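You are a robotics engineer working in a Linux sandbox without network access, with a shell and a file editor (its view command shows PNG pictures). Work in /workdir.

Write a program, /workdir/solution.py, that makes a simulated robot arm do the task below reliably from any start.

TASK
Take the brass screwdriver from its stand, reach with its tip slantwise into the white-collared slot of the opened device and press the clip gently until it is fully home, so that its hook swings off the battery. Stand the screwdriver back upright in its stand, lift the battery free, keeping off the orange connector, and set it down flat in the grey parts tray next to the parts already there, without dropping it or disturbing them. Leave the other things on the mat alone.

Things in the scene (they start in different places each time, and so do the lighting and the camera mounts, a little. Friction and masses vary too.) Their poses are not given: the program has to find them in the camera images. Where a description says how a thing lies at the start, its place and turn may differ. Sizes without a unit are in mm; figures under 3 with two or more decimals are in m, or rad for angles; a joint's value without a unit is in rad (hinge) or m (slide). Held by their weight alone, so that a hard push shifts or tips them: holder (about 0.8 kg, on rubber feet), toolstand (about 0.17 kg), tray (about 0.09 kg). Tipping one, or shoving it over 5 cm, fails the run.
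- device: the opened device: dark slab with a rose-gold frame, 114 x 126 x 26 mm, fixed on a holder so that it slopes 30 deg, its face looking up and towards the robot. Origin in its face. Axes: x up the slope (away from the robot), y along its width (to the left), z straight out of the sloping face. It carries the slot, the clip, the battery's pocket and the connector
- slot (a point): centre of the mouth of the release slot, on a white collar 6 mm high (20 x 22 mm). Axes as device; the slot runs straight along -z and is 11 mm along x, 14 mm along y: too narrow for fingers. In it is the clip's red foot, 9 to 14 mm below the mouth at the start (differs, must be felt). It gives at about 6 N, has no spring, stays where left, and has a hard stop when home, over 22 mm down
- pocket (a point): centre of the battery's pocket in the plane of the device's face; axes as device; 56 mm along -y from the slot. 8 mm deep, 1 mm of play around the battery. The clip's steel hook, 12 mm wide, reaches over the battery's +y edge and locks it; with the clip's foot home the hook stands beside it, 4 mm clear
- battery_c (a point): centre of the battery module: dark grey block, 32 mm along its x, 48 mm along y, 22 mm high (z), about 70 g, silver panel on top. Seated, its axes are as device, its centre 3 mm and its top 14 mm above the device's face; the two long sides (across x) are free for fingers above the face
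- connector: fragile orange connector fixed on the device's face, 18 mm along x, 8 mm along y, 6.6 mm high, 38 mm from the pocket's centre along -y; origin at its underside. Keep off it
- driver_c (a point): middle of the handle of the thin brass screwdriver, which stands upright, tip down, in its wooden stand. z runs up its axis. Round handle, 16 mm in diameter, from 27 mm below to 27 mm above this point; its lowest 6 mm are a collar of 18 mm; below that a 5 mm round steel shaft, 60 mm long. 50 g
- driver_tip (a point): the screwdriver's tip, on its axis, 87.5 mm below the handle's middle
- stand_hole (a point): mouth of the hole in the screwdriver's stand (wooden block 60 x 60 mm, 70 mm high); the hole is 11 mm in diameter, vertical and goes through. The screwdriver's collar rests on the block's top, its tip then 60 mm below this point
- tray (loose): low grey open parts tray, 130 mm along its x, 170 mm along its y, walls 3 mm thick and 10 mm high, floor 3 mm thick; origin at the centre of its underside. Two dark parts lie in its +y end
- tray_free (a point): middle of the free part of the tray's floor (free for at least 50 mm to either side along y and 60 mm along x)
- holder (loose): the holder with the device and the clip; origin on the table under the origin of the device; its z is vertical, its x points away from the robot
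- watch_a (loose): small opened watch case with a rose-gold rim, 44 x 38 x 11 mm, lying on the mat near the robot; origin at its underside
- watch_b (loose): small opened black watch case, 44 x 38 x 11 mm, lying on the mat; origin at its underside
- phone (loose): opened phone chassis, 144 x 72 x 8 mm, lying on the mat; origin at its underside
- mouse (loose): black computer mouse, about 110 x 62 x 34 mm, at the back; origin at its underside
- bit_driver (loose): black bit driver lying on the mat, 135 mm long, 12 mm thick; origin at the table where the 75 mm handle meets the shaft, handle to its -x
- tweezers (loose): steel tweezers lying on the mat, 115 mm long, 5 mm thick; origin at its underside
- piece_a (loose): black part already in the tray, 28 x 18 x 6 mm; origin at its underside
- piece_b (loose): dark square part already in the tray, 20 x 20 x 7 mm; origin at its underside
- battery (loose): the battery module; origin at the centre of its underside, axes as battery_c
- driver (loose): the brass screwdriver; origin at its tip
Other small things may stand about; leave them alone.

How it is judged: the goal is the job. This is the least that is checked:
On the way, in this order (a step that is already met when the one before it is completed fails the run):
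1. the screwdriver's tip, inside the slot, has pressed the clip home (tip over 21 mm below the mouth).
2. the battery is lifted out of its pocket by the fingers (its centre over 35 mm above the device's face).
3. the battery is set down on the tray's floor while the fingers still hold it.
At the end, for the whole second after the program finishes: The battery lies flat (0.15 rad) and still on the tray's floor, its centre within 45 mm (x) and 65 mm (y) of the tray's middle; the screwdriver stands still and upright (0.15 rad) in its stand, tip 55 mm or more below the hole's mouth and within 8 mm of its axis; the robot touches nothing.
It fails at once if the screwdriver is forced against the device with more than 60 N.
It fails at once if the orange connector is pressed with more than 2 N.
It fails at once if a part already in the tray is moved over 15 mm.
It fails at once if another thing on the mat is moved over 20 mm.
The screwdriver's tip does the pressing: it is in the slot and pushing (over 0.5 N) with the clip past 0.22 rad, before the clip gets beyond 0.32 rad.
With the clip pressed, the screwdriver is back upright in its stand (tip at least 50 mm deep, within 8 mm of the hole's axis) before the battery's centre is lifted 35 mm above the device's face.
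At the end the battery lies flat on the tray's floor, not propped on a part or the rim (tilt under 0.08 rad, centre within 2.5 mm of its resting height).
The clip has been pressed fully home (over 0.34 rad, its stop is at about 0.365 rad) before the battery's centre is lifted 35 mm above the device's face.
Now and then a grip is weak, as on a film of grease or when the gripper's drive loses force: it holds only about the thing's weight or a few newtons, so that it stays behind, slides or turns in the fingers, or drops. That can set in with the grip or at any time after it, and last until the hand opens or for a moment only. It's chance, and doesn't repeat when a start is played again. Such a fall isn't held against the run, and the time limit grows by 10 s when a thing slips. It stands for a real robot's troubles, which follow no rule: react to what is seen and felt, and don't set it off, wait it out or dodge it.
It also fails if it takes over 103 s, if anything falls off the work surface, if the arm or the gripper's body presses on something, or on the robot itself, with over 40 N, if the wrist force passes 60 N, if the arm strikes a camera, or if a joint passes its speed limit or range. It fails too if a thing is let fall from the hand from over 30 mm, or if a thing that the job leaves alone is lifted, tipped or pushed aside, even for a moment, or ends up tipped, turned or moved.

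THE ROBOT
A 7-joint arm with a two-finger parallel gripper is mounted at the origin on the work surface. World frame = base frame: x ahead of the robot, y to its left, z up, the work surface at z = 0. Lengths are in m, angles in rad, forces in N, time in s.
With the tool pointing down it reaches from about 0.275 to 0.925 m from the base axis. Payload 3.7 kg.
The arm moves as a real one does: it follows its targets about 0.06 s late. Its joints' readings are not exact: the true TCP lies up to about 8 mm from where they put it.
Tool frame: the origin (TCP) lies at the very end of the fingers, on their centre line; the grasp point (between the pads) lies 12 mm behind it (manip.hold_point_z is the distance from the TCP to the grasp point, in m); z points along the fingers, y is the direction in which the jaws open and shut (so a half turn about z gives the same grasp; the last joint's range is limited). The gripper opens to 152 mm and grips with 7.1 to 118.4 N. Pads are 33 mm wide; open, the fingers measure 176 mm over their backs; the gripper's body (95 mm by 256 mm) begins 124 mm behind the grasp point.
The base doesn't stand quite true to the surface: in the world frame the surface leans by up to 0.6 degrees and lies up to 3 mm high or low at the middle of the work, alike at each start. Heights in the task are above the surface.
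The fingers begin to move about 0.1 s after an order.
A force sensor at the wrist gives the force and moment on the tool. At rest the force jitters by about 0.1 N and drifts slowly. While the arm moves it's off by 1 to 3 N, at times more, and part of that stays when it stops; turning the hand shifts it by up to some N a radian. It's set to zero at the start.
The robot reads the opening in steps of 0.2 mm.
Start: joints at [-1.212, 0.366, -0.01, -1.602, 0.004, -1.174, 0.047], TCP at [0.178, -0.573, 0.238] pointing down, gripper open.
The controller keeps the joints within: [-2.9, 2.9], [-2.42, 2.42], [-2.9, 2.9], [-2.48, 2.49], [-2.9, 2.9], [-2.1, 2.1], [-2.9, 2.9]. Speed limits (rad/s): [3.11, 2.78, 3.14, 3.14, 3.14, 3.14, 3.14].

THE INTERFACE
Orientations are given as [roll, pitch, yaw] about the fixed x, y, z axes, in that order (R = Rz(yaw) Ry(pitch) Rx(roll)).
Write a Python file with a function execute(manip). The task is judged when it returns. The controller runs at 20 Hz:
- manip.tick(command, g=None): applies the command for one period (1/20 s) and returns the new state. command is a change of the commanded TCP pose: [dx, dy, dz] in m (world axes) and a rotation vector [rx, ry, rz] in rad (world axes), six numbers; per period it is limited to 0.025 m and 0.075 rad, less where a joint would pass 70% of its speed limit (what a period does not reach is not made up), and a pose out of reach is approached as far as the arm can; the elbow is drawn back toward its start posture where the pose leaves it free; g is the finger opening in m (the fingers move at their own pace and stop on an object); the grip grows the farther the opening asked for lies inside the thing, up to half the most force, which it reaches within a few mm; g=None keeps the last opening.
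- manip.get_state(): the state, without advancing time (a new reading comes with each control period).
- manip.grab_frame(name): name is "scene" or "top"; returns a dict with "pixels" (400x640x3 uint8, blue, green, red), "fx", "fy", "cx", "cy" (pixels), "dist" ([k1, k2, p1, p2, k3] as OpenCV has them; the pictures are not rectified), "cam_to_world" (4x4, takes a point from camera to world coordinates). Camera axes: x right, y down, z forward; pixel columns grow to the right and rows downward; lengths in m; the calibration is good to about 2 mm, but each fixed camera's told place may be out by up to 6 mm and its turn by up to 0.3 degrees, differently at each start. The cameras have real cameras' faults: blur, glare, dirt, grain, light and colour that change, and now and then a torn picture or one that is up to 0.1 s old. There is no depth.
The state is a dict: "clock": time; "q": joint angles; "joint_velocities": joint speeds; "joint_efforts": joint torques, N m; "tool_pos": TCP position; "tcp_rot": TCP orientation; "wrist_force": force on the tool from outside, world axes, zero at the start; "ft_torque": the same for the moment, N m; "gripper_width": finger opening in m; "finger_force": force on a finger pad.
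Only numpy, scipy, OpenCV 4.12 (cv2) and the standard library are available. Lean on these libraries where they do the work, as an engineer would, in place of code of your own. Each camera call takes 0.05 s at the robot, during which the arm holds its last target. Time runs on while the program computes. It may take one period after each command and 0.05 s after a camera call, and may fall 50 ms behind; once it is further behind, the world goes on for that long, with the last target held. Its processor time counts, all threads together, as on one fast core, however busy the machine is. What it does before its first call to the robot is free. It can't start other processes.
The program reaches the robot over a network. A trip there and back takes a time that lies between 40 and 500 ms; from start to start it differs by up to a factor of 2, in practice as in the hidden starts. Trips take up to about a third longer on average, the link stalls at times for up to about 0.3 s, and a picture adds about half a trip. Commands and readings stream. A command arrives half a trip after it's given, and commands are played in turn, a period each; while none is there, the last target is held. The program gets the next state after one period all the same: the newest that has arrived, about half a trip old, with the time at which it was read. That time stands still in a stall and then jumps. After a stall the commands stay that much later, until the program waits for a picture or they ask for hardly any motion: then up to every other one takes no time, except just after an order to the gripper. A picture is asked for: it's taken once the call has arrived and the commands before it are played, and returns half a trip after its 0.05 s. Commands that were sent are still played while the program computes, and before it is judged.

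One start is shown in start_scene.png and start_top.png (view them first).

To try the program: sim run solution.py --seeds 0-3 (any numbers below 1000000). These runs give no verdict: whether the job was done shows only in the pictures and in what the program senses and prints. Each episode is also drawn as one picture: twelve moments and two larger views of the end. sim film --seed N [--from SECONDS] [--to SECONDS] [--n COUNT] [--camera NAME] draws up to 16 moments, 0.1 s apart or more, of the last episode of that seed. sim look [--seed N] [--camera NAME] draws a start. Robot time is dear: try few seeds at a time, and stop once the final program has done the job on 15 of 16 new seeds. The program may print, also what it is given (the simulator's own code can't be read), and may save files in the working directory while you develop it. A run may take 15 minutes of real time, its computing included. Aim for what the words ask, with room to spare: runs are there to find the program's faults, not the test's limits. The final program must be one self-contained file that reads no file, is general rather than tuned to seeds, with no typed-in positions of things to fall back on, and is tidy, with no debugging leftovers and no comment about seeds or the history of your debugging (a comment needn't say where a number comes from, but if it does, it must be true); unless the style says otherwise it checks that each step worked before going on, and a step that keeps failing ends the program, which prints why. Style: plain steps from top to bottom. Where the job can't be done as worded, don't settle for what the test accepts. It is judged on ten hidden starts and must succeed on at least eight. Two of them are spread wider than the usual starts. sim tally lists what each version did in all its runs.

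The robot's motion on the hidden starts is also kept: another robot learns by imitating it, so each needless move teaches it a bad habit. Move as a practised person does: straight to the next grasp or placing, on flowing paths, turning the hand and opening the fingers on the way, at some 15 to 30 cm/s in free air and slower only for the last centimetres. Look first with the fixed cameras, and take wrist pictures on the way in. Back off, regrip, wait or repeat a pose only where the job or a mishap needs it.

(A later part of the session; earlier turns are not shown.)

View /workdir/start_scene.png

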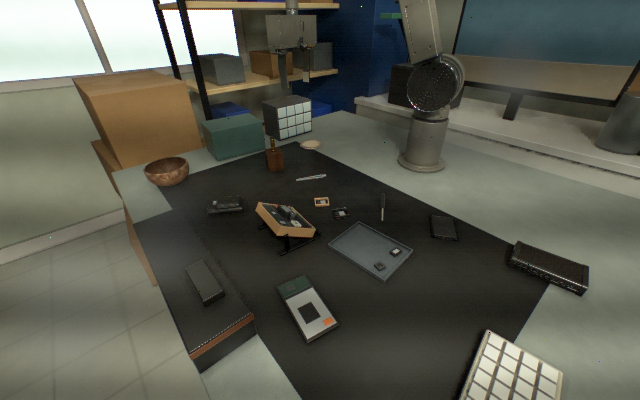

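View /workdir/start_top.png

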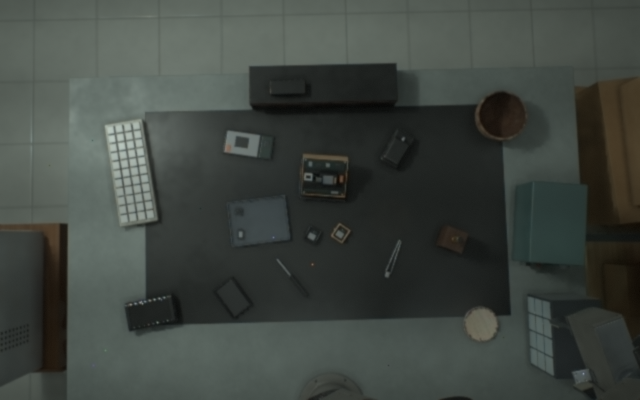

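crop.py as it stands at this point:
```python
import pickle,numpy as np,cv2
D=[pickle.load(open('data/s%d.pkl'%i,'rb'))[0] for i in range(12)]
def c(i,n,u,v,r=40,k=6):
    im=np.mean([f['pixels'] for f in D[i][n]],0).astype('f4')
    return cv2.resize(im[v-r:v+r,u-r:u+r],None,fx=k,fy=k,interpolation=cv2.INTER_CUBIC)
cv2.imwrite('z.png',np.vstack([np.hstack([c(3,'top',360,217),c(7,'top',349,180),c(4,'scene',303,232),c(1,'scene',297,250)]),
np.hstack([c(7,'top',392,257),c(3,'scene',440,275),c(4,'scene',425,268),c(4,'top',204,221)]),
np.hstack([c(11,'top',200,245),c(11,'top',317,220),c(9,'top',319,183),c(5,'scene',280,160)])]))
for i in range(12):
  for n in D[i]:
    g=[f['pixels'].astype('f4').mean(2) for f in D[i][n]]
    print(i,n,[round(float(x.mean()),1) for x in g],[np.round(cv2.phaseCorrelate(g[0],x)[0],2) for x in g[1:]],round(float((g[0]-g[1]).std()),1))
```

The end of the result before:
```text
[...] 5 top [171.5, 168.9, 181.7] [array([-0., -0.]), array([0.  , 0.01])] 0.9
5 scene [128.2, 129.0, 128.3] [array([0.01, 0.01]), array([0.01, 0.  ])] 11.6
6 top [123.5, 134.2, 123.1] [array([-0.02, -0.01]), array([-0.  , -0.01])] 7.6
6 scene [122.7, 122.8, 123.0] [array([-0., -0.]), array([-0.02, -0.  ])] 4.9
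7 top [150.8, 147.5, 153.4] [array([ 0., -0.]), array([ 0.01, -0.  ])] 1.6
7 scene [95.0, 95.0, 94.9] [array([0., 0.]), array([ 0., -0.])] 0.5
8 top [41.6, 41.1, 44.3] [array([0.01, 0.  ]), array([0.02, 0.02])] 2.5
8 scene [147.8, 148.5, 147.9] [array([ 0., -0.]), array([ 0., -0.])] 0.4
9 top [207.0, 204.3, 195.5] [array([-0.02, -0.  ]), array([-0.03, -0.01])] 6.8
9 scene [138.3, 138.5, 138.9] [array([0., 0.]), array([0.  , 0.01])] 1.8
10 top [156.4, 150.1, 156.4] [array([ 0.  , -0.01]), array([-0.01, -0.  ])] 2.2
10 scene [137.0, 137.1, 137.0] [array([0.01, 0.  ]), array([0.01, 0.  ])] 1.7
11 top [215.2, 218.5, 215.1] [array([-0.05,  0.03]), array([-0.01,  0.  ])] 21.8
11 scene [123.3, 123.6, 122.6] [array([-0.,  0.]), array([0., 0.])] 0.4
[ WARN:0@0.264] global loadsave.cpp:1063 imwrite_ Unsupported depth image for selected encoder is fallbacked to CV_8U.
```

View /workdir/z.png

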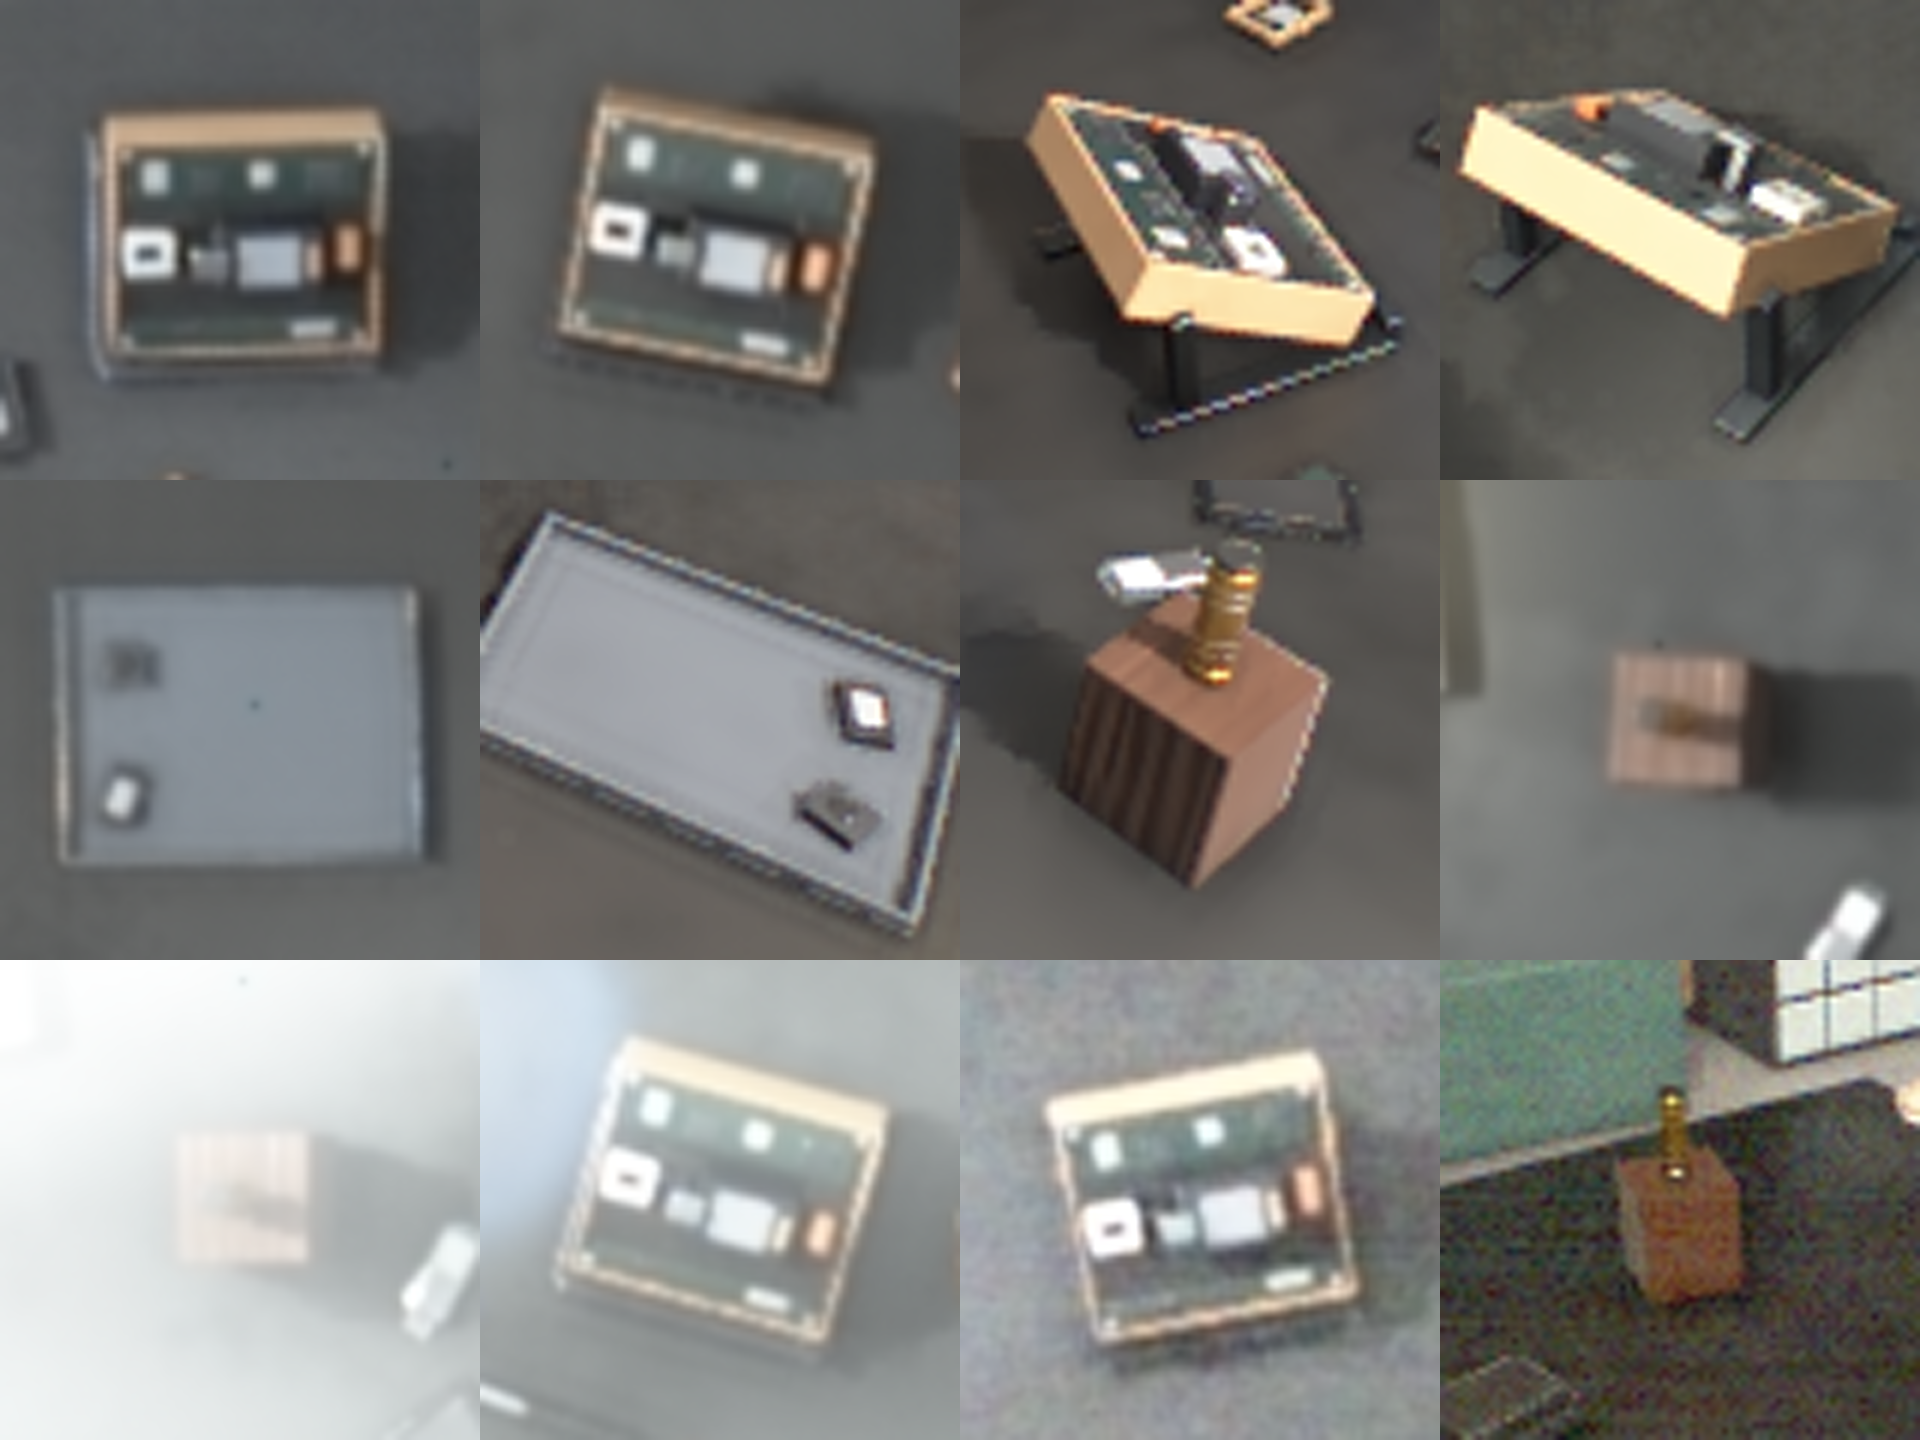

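```bash
cd /workdir; cat > vis.py <<'E'
import cv2
import numpy as np
from scipy.optimize import least_squares
from scipy.spatial.transform import Rotation

cv2.setNumThreads(1)
MM = 1e-3
X, Y, Z = np.eye(3)
def turn(axis, angle):
    return Rotation.from_rotvec(np.asarray(axis) * angle).as_matrix()
def unit(v):
    return v / np.linalg.norm(v)

def prism(outline, z0, z1, colour, layer=0, top_only=False):
    n = len(outline)
    low, high = (np.c_[outline, np.full(n, z)] * MM for z in (z0, z1))
    faces = [high]
    if not top_only:
        faces += [low[::-1]] + [np.array([low[i - 1], low[i], high[i], high[i - 1]]) for i in range(n)]
    return faces, colour, layer
def box(x0, x1, y0, y1, z0, z1, colour, layer=0):
    return prism([(x0, y0), (x1, y0), (x1, y1), (x0, y1)], z0, z1, colour, layer, z0 == z1)
def rod(radius, z0, z1, colour, layer=0):
    a = np.arange(8) * np.pi / 4
    return prism(1.03*radius * np.c_[np.cos(a), np.sin(a)], z0, z1, colour, layer)

class Model:
    def __init__(self, *solids):
        faces = [f for s in solids for f in s[0]]
        self.points = np.vstack(faces)
        self.ends = np.cumsum([0] + [len(f) for f in faces])
        self.corner = np.array([f[0] for f in faces])
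        self.normal = np.cross([f[1] - f[0] for f in faces], [f[2] - f[1] for f in faces])
        self.centre = np.array([np.vstack(s[0]).mean(0) for s in solids for _ in s[0]])
        self.colour = np.array([s[1] for s in solids for _ in s[0]], np.float32)
        self.layer = np.array([s[2] for s in solids for _ in s[0]])
    def faces(self, view, pos, rot):
        eye = (view.eye - pos) @ rot
        uv = view.project(self.points @ rot.T + pos)
        facing = ((eye - self.corner) * self.normal).sum(1) > 0
        order = np.lexsort((-np.linalg.norm(self.centre - eye, axis=1), self.layer))
        return [(uv[self.ends[i]:self.ends[i + 1]], self.colour[i]) for i in order if facing[i]]

class View:
    def __init__(self, frame, blur):
        self.image = frame["pixels"].astype(np.float32)
        self.K = np.array([[frame["fx"], 0, frame["cx"]], [0, frame["fy"], frame["cy"]], [0, 0, 1]])
        self.dist = np.array(frame["dist"], float)
        pose = np.array(frame["cam_to_world"], float)
        self.rot, self.eye = pose[:3, :3], pose[:3, 3]
        self.blur = blur
    def project(self, points):
        local = (np.reshape(points, (-1, 3)) - self.eye) @ self.rot
        return cv2.projectPoints(local, np.zeros(3), np.zeros(3), self.K, self.dist)[0][:, 0]
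    def on_plane(self, uv, height):
        ray = self.rot @ np.r_[cv2.undistortPoints(np.array([[uv]], float), self.K, self.dist)[0, 0], 1]
        return self.eye + ray * (height - self.eye[2]) / ray[2]

FINE = 5
def window(faces, margin):
    uv = np.vstack([f[0] for f in faces])
    low = np.floor(uv.min(0) - margin).astype(int)
    return low, np.ceil(uv.max(0) + margin).astype(int) + 1 - low
def coverage(faces, corner, size, blur):
    w, h = size
    labels = np.zeros((h * FINE, w * FINE), np.uint8)
    for i, (uv, _) in enumerate(faces):
        cv2.fillConvexPoly(labels, np.rint(((uv - corner + 0.5) * FINE - 0.5) * 16).astype(np.int32), i + 1, cv2.LINE_8, 4)
    n = len(faces) + 1
    cell = (np.arange(h * FINE) // FINE * w * n)[:, None] + np.arange(w * FINE) // FINE * n
    cover = np.bincount((cell + labels).ravel(), minlength=h * w * n).reshape(h, w, n).astype(np.float32) / FINE ** 2
    return cv2.GaussianBlur(cover, (5, 5), blur).reshape(h,w,n)
def cut(image, corner, size):
    return cv2.getRectSubPix(image, (int(size[0]), int(size[1])), tuple(map(float,corner + (size - 1) / 2)))
MAT=(70,70,70)
def paint(faces, corner, size, blur):
    return coverage(faces, corner, size, blur) @ np.float32([MAT] + [f[1] for f in faces])

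class Patch:
    def __init__(self, view, faces, before=None, margin=4):
        self.view = view
        self.corner, self.size = window(faces, margin)
        inside = coverage(faces, self.corner, self.size, view.blur)[..., 0] < 0.5
        self.mask = cv2.dilate(inside.astype(np.uint8), cv2.getStructuringElement(cv2.MORPH_ELLIPSE,(2*margin+1,)*2)) > 0
        self.pixels = cut(view.image, self.corner, self.size)[self.mask]
        v, u = np.nonzero(self.mask)
        u,v=u/self.size[0]-.5,v/self.size[1]-.5
        self.smooth = np.c_[np.ones_like(u), u, v, u * u, u * v, v * v].astype(np.float32)
    def misfit(self, faces):
        cover = coverage(faces, self.corner, self.size, self.view.blur)[self.mask]
        A = np.c_[cover[:, 1:], self.smooth[:,1:3], cover[:, :1] * self.smooth].astype(float)
        mean=self.pixels.mean(0)
        r = self.pixels-mean - A @ np.linalg.solve(A.T @ A + 0.02 * np.eye(A.shape[1]), A.T @ (self.pixels-mean))
        return (r @ MIX.T).ravel()
MIX=np.array([[.33,.34,.33],[-1,0,1],[-.5,1,-.5]])

def fit(residual, start, step, rounds=6):
    step=np.asarray(step,float)
    f=lambda q: residual(start+q*step)
    def jac(q):
        return np.array([f(q+e)-f(q-e) for e in np.eye(len(q))]).T/2
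    r=least_squares(f,np.zeros(len(start)),jac,loss='soft_l1',f_scale=1.5,max_nfev=rounds,xtol=2e-2,ftol=1e-4,x_scale=3.)
    return start+r.x*step, r

def features(image, grey):
    f = cv2.transform(image, np.float32(MIX*[[grey],[1],[1]]))
    return cv2.GaussianBlur(f,(0,0),1.0)

def match(view, feat, model, pos, rot, grey, reach):
    """best correlation within reach pixels"""
    faces = model.faces(view, pos, rot)
    corner, size = window(faces, 4)
    template = features(paint(faces, corner, size, view.blur), grey)
    score = cv2.matchTemplate(cut(feat, corner - reach, size + 2 * reach), template, cv2.TM_CCOEFF_NORMED)
    return score, view.project(pos)[0]-reach
E
cat > models.py <<'E'
from vis import *
GOLD,DARK,GREEN,WHITE,SILVER,ORANGE=(140,185,230),(55,55,55),(70,80,60),(240,240,240),(200,195,190),(90,140,235)
WOOD,BRASS,STEEL,GREY=(65,80,120),(40,110,150),(130,130,130),(140,125,115)
def device(g):
    return Model(box(-57,57,-63,63,g['zb'],g['zt'],GOLD),
     box(-57+g['w'],57-g['w'],-63+g['w'],63-g['w'],g['zt'],g['zt'],DARK,1),
     box(24,51,-55,55,g['zt'],g['zt'],GREEN,2),box(-51,-38,-55,55,g['zt'],g['zt'],GREEN,2),
     box(g['ax']-7,g['ax']+7,g['ay']-5,g['ay']+5,2,2,SILVER,3),box(g['bx']-5,g['bx']+5,g['by']-5,g['by']+5,2,2,SILVER,3),
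     box(g['cx']-3,g['cx']+3,g['cy']-10,g['cy']+10,2,2,SILVER,3),
     box(g['sx']-10,g['sx']+10,g['sy']-11,g['sy']+11,0,6,WHITE,4),box(g['sx']-5.5,g['sx']+5.5,g['sy']-7,g['sy']+7,6,6,SILVER,5),
     box(g['ox']-9,g['ox']+9,g['py']-42,g['py']-34,0,6.6,ORANGE,4),
     box(-16,16,g['py']-24,g['py']+24,0,14,DARK,4),
     box(-6,6,g['h0'],g['h1'],14,17,STEEL,6),
     box(g['qx']-g['qw'],g['qx']+g['qw'],g['q0'],g['q1'],14,14,SILVER,5),box(g['qx']-11,g['qx']+11,g['r0'],g['r0']+4,14,14,GOLD,5))
G=dict(zb=-26,zt=0,w=3,ax=38,ay=40,bx=38,by=-10,cx=-44,cy=-32,sx=0,sy=44,ox=0,py=-12,h0=8,h1=24,qx=0,qw=12,q0=-26,q1=2,r0=-34)
STAND=Model(box(-30,30,-30,30,-70,0,WOOD),rod(8,0,48,BRASS,1),rod(8,48,54,STEEL,2))
TRAY=Model(box(-65,65,-85,85,0,10,GREY),box(-62,62,-82,82,10,10,GREY,1))
E
cat > t1.py <<'E'
from models import *
import pickle,time
np.set_printoptions(precision=3,suppress=True,linewidth=150)
def views(i,k=0):
    d=pickle.load(open('data/s%d.pkl'%i,'rb'))[0]
    return [View(d['top'][k],.9),View(d['scene'][k],.55)]
def search(V,model,h,yaws,tilt,grey):
    F=[features(v.image,grey) for v in V]
    top,sc=V
    mid=top.on_plane(top.K[:2,2],h); reach=np.array([230,130])
    S=[match(top,F[0],model,mid,turn(Z,y)@tilt,grey,reach) for y in yaws]
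    o=S[0][1];S=np.array([s[0] for s in S]);best=S.max(0);out=[]
    for k in range(6):
        _,s,_,(u,v)=cv2.minMaxLoc(best);cv2.circle(best,(u,v),15,-1,-1)
        yaw=yaws[S[:,v,u].argmax()];p=top.on_plane(o+(u,v),h)
        ss=[];ps=[]
        for vw,f in zip(V,F):
            s2,o2=match(vw,f,model,p,turn(Z,yaw)@tilt,grey,np.array([8,8]))
            _,m,_,uv=cv2.minMaxLoc(s2);p=vw.on_plane(o2+uv,h);ss.append(m);ps.append(p)
        out.append((sum(ss),ss,ps,yaw))
    out.sort(key=lambda t:-t[0])
    return out
def refine(v,model,p,yaw,tilt):
    fc=lambda q:model.faces(v,np.r_[q[:2],p[2]],turn(Z,q[2])@tilt)
    q=np.r_[p[:2],yaw]
    for it in range(2):
        P=Patch(v,fc(q));s=P.misfit(fc(q)).std()
        q,r=fit(lambda q:P.misfit(fc(q))/s,q,[MM,MM,.015],4)
    return q
T=turn(Y,-np.pi/6)
if __name__=='__main__':
  R={}
  for i in range(12):
    V=views(i)
    for name,m,h,yaws,tilt,grey in [('dev',device(G),.07,np.radians(np.arange(-40,41,10)),T,1),('stand',STAND,.07,np.radians(np.arange(0,90,22.5)),np.eye(3),.25),('tray',TRAY,0,np.radians(np.arange(-40,41,10)),np.eye(3),1)]:
        t=time.process_time();o=search(V,m,h,yaws,tilt,grey);t1=time.process_time()
        q=[refine(v,m,p,o[0][3],tilt) for v,p in zip(V,o[0][2])]
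        R[i,name]=q
        print(i,name,np.array(o[0][1]),np.array(o[1][1]),q[0],(q[1]-q[0])*1000,'%.2f %.2f'%(t1-t,time.process_time()-t1))
  pickle.dump(R,open('data/R.pkl','wb'))
E
OPENBLAS_NUM_THREADS=1 python3 t1.py | sort -k2,2 -s
```

```text
0 dev [0.639 0.805] [0.323 0.425] [ 0.682  0.065 -0.296] [-0.884  5.767 13.803] 1.08 0.22
1 dev [0.735 0.77 ] [0.462 0.726] [0.676 0.112 0.264] [18.673  5.572  4.367] 0.34 0.24
2 dev [0.82  0.845] [0.384 0.812] [ 0.537 -0.045 -0.25 ] [ 5.744 21.136  8.948] 0.35 0.20
3 dev [0.869 0.868] [0.428 0.799] [ 0.514 -0.077  0.049] [12.127 18.594 -8.022] 0.36 0.19
4 dev [0.769 0.834] [0.35  0.682] [ 0.635  0.075 -0.261] [12.241 11.282 19.677] 0.38 0.19
5 dev [0.832 0.926] [0.447 0.704] [ 0.629  0.087 -0.139] [12.088  8.941 14.981] 0.37 0.19
6 dev [0.668 0.787] [0.373 0.258] [ 0.651  0.053 -0.068] [14.153 15.273  9.978] 0.37 0.21
7 dev [0.811 0.826] [0.34  0.662] [ 0.634 -0.04  -0.164] [ 6.382 16.215  7.314] 0.36 0.18
8 dev [0.89  0.853] [0.394 0.771] [ 0.634 -0.072  0.169] [13.767 17.006  1.549] 0.35 0.15
9 dev [0.754 0.909] [0.384 0.745] [0.633 0.018 0.159] [ 0.511 13.819 11.017] 0.38 0.20
10 dev [0.807 0.85 ] [0.353 0.766] [ 0.629 -0.039 -0.216] [10.687 16.191 15.459] 0.29 0.16
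11 dev [0.58  0.907] [0.358 0.896] [ 0.521  0.041 -0.281] [16.469 10.547  0.498] 0.35 0.17
0 stand [0.947 0.828] [0.746 0.552] [ 0.499 -0.405  1.164] [-11.965 -10.055  25.126] 0.17 0.07
1 stand [0.901 0.868] [0.784 0.36 ] [0.421 0.297 0.014] [10.905 -7.836 26.241] 0.19 0.10
2 stand [0.929 0.887] [0.795 0.312] [ 0.463 -0.347  1.3  ] [-2.515 14.001  9.626] 0.20 0.11
3 stand [0.93  0.903] [0.757 0.551] [ 0.596 -0.264  0.005] [-0.062  5.086 -0.053] 0.19 0.09
4 stand [0.855 0.801] [0.758 0.364] [ 0.52   0.355 -0.032] [ 0.027  1.256 10.305] 0.16 0.12
5 stand [0.921 0.82 ] [0.774 0.337] [ 0.523 -0.317  1.31 ] [  2.813 -11.191  55.301] 0.34 0.12
6 stand [0.927 0.799] [0.797 0.223] [ 0.589 -0.224  0.285] [  3.666   2.022 -17.441] 0.19 0.09
7 stand [0.879 0.753] [0.753 0.582] [0.596 0.317 1.401] [-0.444  5.601 -1.39 ] 0.19 0.18
8 stand [0.943 0.818] [0.76  0.357] [ 0.41  -0.333  1.378] [  1.03   -0.133 -12.802] 0.17 0.10
9 stand [0.916 0.923] [0.784 0.582] [ 0.535 -0.236  1.22 ] [-8.534  1.296  7.154] 0.19 0.11
10 stand [0.907 0.844] [0.757 0.421] [ 0.622  0.203 -0.114] [ 1.647  4.39  -2.702] 0.16 0.12
11 stand [0.694 0.895] [0.478 0.258] [ 0.453  0.367 -0.026] [ 7.986 -0.579 34.771] 0.18 0.14
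0 tray [0.844 0.8  ] [0.704 0.632] [ 0.501  0.346 -0.23 ] [-17.52    4.61   -3.951] 0.36 0.21
1 tray [0.925 0.866] [0.756 0.81 ] [ 0.602 -0.302 -0.016] [  8.568  -1.044 -23.41 ] 0.40 0.12
2 tray [0.864 0.782] [0.709 0.795] [0.437 0.172 0.088] [-4.075 11.103  2.249] 0.42 0.17
3 tray [0.896 0.846] [0.751 0.795] [0.487 0.334 0.325] [-3.106  6.693  1.492] 0.45 0.20
4 tray [0.887 0.72 ] [0.698 0.734] [ 0.464 -0.364 -0.097] [5.169 8.046 5.447] 0.41 0.14
5 tray [0.881 0.621] [0.754 0.705] [0.41  0.357 0.237] [ 5.587 -1.54  -8.423] 0.37 0.18
6 tray [0.884 0.775] [0.713 0.543] [0.528 0.263 0.195] [-3.239 -1.982 11.584] 0.38 0.15
7 tray [0.888 0.649] [0.707 0.63 ] [ 0.425 -0.173  0.037] [-5.122  5.052  0.242] 0.37 0.13
8 tray [0.839 0.818] [0.679 0.59 ] [ 0.466  0.22  -0.06 ] [5.875 6.043 2.202] 0.41 0.20
9 tray [0.771 0.429] [0.625 0.417] [0.605 0.302 0.203] [-16.62   -1.373   4.124] 0.41 0.28
10 tray [0.908 0.639] [0.763 0.627] [ 0.636 -0.282  0.303] [-5.278 -5.808  7.908] 0.38 0.12
11 tray [0.574 0.793] [0.556 0.455] [ 0.438 -0.272  0.206] [ 8.259 -2.613 -3.208] 0.36 0.16
```

```bash
cd /workdir; export OPENBLAS_NUM_THREADS=1; cat > t2.py <<'E'
from t1 import *
R=pickle.load(open('data/R.pkl','rb'))
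H=.078
O=[]
for i in range(12):
    for v,q in zip(views(i),R[i,'dev']):
        p=v.on_plane(v.project(np.r_[q[:2],.07])[0],H);O.append([v,np.r_[p[:2],q[2]]])
keys=[k for k in G if k not in('zb','zt','py','sx')];g=dict(G)
def mk(x):
    g.update(zip(keys,x));g['py']=g['sy']-56;return device(g)
x=np.array([G[k] for k in keys],float)
for it in range(4):
    m=mk(x)
    for o in O:o[1]=refine(o[0],m,np.r_[o[1][:2],H],o[1][2],T)
    fc=lambda m,o:m.faces(o[0],np.r_[o[1][:2],H],turn(Z,o[1][2])@T)
    P=[Patch(o[0],fc(m,o)) for o in O];S=[p.misfit(fc(m,o)).std() for p,o in zip(P,O)]
    def res(x):
        m=mk(x);return np.concatenate([p.misfit(fc(m,o))/s for p,o,s in zip(P,O,S)])
    x,r=fit(res,x,np.full(len(x),.7),3);print(np.mean(S),dict(zip(keys,x.round(1).tolist())))
m=mk(x)
d=np.array([O[2*i+1][1]-O[2*i][1] for i in range(12)])*1000;print(d,d.mean(0))
ims=[]
for z in (0,6,14):
  row=[]
  for c in (0,1):
    xs,ys=np.mgrid[75:-75:-.25,75:-75:-.25];acc=0
    for v,q in O[c::2]:
        uv=v.project(np.c_[xs.ravel(),ys.ravel(),np.full(xs.size,z)]*MM@(turn(Z,q[2])@T).T+np.r_[q[:2],H]).reshape(600,600,2).astype('f4')
        acc=acc+cv2.remap(v.image,uv,None,cv2.INTER_CUBIC)/12
    acc[20::40,::4]=(0,0,255);acc[::4,20::40]=(0,0,255);acc[300]=(0,255,0);acc[:,300]=(0,255,0)
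    row.append(acc)
  ims.append(np.vstack(row))
cv2.imwrite('z.png',np.hstack(ims).clip(0,255).astype('u1'))
E
python3 t2.py
```

View /workdir/z.png

```text
12.0036927298885 {'w': 4.4, 'ax': 38.1, 'ay': 40.4, 'bx': 38.4, 'by': -7.1, 'cx': -43.2, 'cy': -32.9, 'sy': 44.2, 'ox': 0.9, 'h0': 8.3, 'h1': 24.3, 'qx': -0.2, 'qw': 12.6, 'q0': -24.9, 'q1': 2.5, 'r0': -33.0}
11.625385622111713 {'w': 4.5, 'ax': 38.1, 'ay': 40.8, 'bx': 38.5, 'by': -7.4, 'cx': -42.9, 'cy': -32.6, 'sy': 44.4, 'ox': 1.2, 'h0': 8.5, 'h1': 24.6, 'qx': -0.0, 'qw': 12.7, 'q0': -24.8, 'q1': 2.9, 'r0': -32.8}
11.598920461597473 {'w': 4.5, 'ax': 38.1, 'ay': 40.8, 'bx': 38.5, 'by': -7.4, 'cx': -42.9, 'cy': -32.6, 'sy': 44.4, 'ox': 1.2, 'h0': 8.5, 'h1': 24.6, 'qx': -0.0, 'qw': 12.7, 'q0': -24.8, 'q1': 2.9, 'r0': -32.8}
11.598006666890432 {'w': 4.5, 'ax': 38.1, 'ay': 40.8, 'bx': 38.5, 'by': -7.4, 'cx': -42.9, 'cy': -32.6, 'sy': 44.4, 'ox': 1.2, 'h0': 8.5, 'h1': 24.6, 'qx': -0.0, 'qw': 12.7, 'q0': -24.8, 'q1': 2.9, 'r0': -32.8}
[[ 5.01  13.623 22.104]
 [24.131 12.98  -1.338]
 [13.182 29.763 12.225]
 [19.755 27.751 -5.781]
 [18.584 19.027 30.262]
 [17.067 15.692  9.591]
 [20.198 22.557 21.031]
 [12.943 25.216 14.195]
 [20.631 26.35   8.009]
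 [ 6.976 22.279 13.064]
 [16.801 25.096 26.152]
 [23.215 19.198  0.891]] [16.541 21.628 12.534]
```

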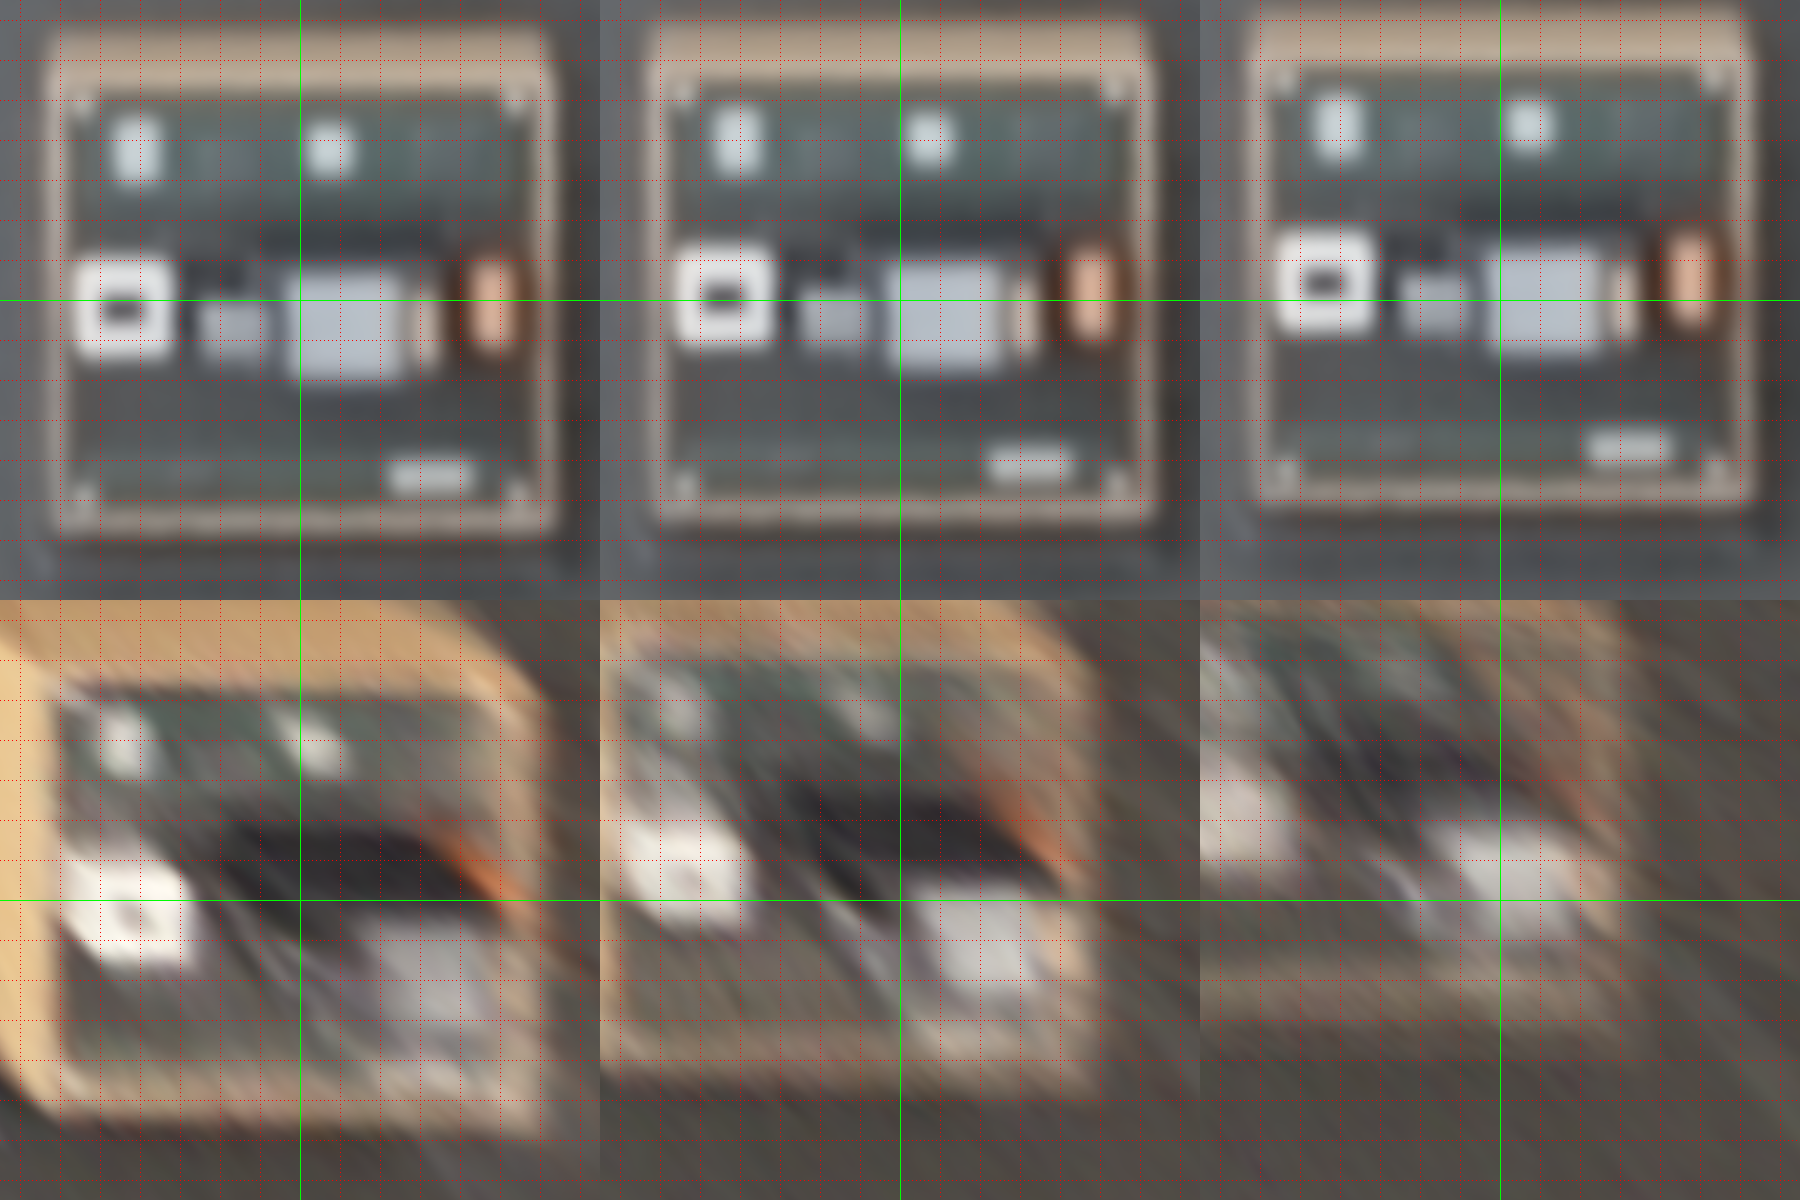

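```bash
cd /workdir; export OPENBLAS_NUM_THREADS=1; 
sed -i "s/box(-57,57,-63,63,g\['zb'\]/box(-57-g['e'],57+g['e'],-63-g['e2'],63+g['e2'],g['zb']/; s/G=dict(/G=dict(e=0,e2=0,ce=0,cz=6,bz=14,/; s/box(g\['sx'\]-10,g\['sx'\]+10,g\['sy'\]-11,g\['sy'\]+11,0,6/box(g['sx']-10-g['ce'],g['sx']+10+g['ce'],g['sy']-11-g['ce'],g['sy']+11+g['ce'],0,6/" models.py
sed -i "s/H=.078/H=.058/; s/('zb','zt','py','sx')/('py','sx','cz','bz')/; s/range(4):/range(7):/" t2.py; python3 t2.py
```

View /workdir/z.png

```text
9.834164551325896 {'e': 0.1, 'e2': -0.3, 'ce': 0.1, 'zb': -25.4, 'zt': -0.2, 'w': 3.0, 'ax': 38.7, 'ay': 41.1, 'bx': 39.1, 'by': -7.2, 'cx': -43.8, 'cy': -33.4, 'sy': 44.7, 'ox': 0.5, 'h0': 8.2, 'h1': 24.6, 'qx': -0.3, 'qw': 12.8, 'q0': -25.2, 'q1': 2.5, 'r0': -33.5}
9.26262740454001 {'e': 0.0, 'e2': -0.3, 'ce': -0.0, 'zb': -25.0, 'zt': -0.1, 'w': 3.0, 'ax': 38.7, 'ay': 41.5, 'bx': 39.1, 'by': -7.4, 'cx': -43.7, 'cy': -32.8, 'sy': 44.9, 'ox': 0.8, 'h0': 8.4, 'h1': 24.8, 'qx': -0.1, 'qw': 12.9, 'q0': -24.9, 'q1': 2.9, 'r0': -33.2}
9.10234343465961 {'e': 0.0, 'e2': -0.3, 'ce': -0.0, 'zb': -25.0, 'zt': -0.1, 'w': 3.0, 'ax': 38.7, 'ay': 41.5, 'bx': 39.1, 'by': -7.4, 'cx': -43.7, 'cy': -32.8, 'sy': 44.9, 'ox': 0.8, 'h0': 8.4, 'h1': 24.8, 'qx': -0.1, 'qw': 12.9, 'q0': -24.9, 'q1': 2.9, 'r0': -33.2}
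9.097746707223399 {'e': 0.0, 'e2': -0.3, 'ce': -0.0, 'zb': -24.9, 'zt': 0.0, 'w': 3.0, 'ax': 38.8, 'ay': 41.6, 'bx': 39.1, 'by': -7.3, 'cx': -43.7, 'cy': -32.8, 'sy': 45.0, 'ox': 0.9, 'h0': 8.5, 'h1': 25.0, 'qx': -0.1, 'qw': 12.9, 'q0': -24.9, 'q1': 3.0, 'r0': -33.1}
9.039165652061593 {'e': 0.0, 'e2': -0.3, 'ce': -0.0, 'zb': -24.9, 'zt': 0.0, 'w': 3.0, 'ax': 38.8, 'ay': 41.6, 'bx': 39.1, 'by': -7.3, 'cx': -43.7, 'cy': -32.8, 'sy': 45.0, 'ox': 0.9, 'h0': 8.5, 'h1': 25.0, 'qx': -0.1, 'qw': 12.9, 'q0': -24.9, 'q1': 3.0, 'r0': -33.1}
9.038555522500536 {'e': 0.0, 'e2': -0.3, 'ce': -0.0, 'zb': -24.9, 'zt': 0.0, 'w': 3.0, 'ax': 38.8, 'ay': 41.6, 'bx': 39.1, 'by': -7.3, 'cx': -43.7, 'cy': -32.8, 'sy': 45.0, 'ox': 0.9, 'h0': 8.5, 'h1': 25.0, 'qx': -0.1, 'qw': 12.9, 'q0': -24.9, 'q1': 3.0, 'r0': -33.1}
9.038116326863927 {'e': 0.0, 'e2': -0.3, 'ce': -0.0, 'zb': -24.9, 'zt': 0.0, 'w': 3.0, 'ax': 38.8, 'ay': 41.6, 'bx': 39.1, 'by': -7.3, 'cx': -43.7, 'cy': -32.8, 'sy': 45.0, 'ox': 0.9, 'h0': 8.5, 'h1': 25.0, 'qx': -0.1, 'qw': 12.9, 'q0': -24.9, 'q1': 3.0, 'r0': -33.1}
[[-8.817 -4.56   6.282]
 [10.527 -4.336  8.996]
 [-3.262  9.582 10.264]
 [ 1.994  7.65  -0.977]
 [ 3.187  0.66  11.544]
 [ 3.917 -0.699  7.769]
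 [ 6.281  5.131 -0.286]
 [-1.964  4.686  1.167]
 [ 4.486  4.696  2.835]
 [-7.729  3.499 15.782]
 [ 2.337  4.393  7.798]
 [ 7.745 -0.277  3.738]] [1.558 2.535 6.243]
```

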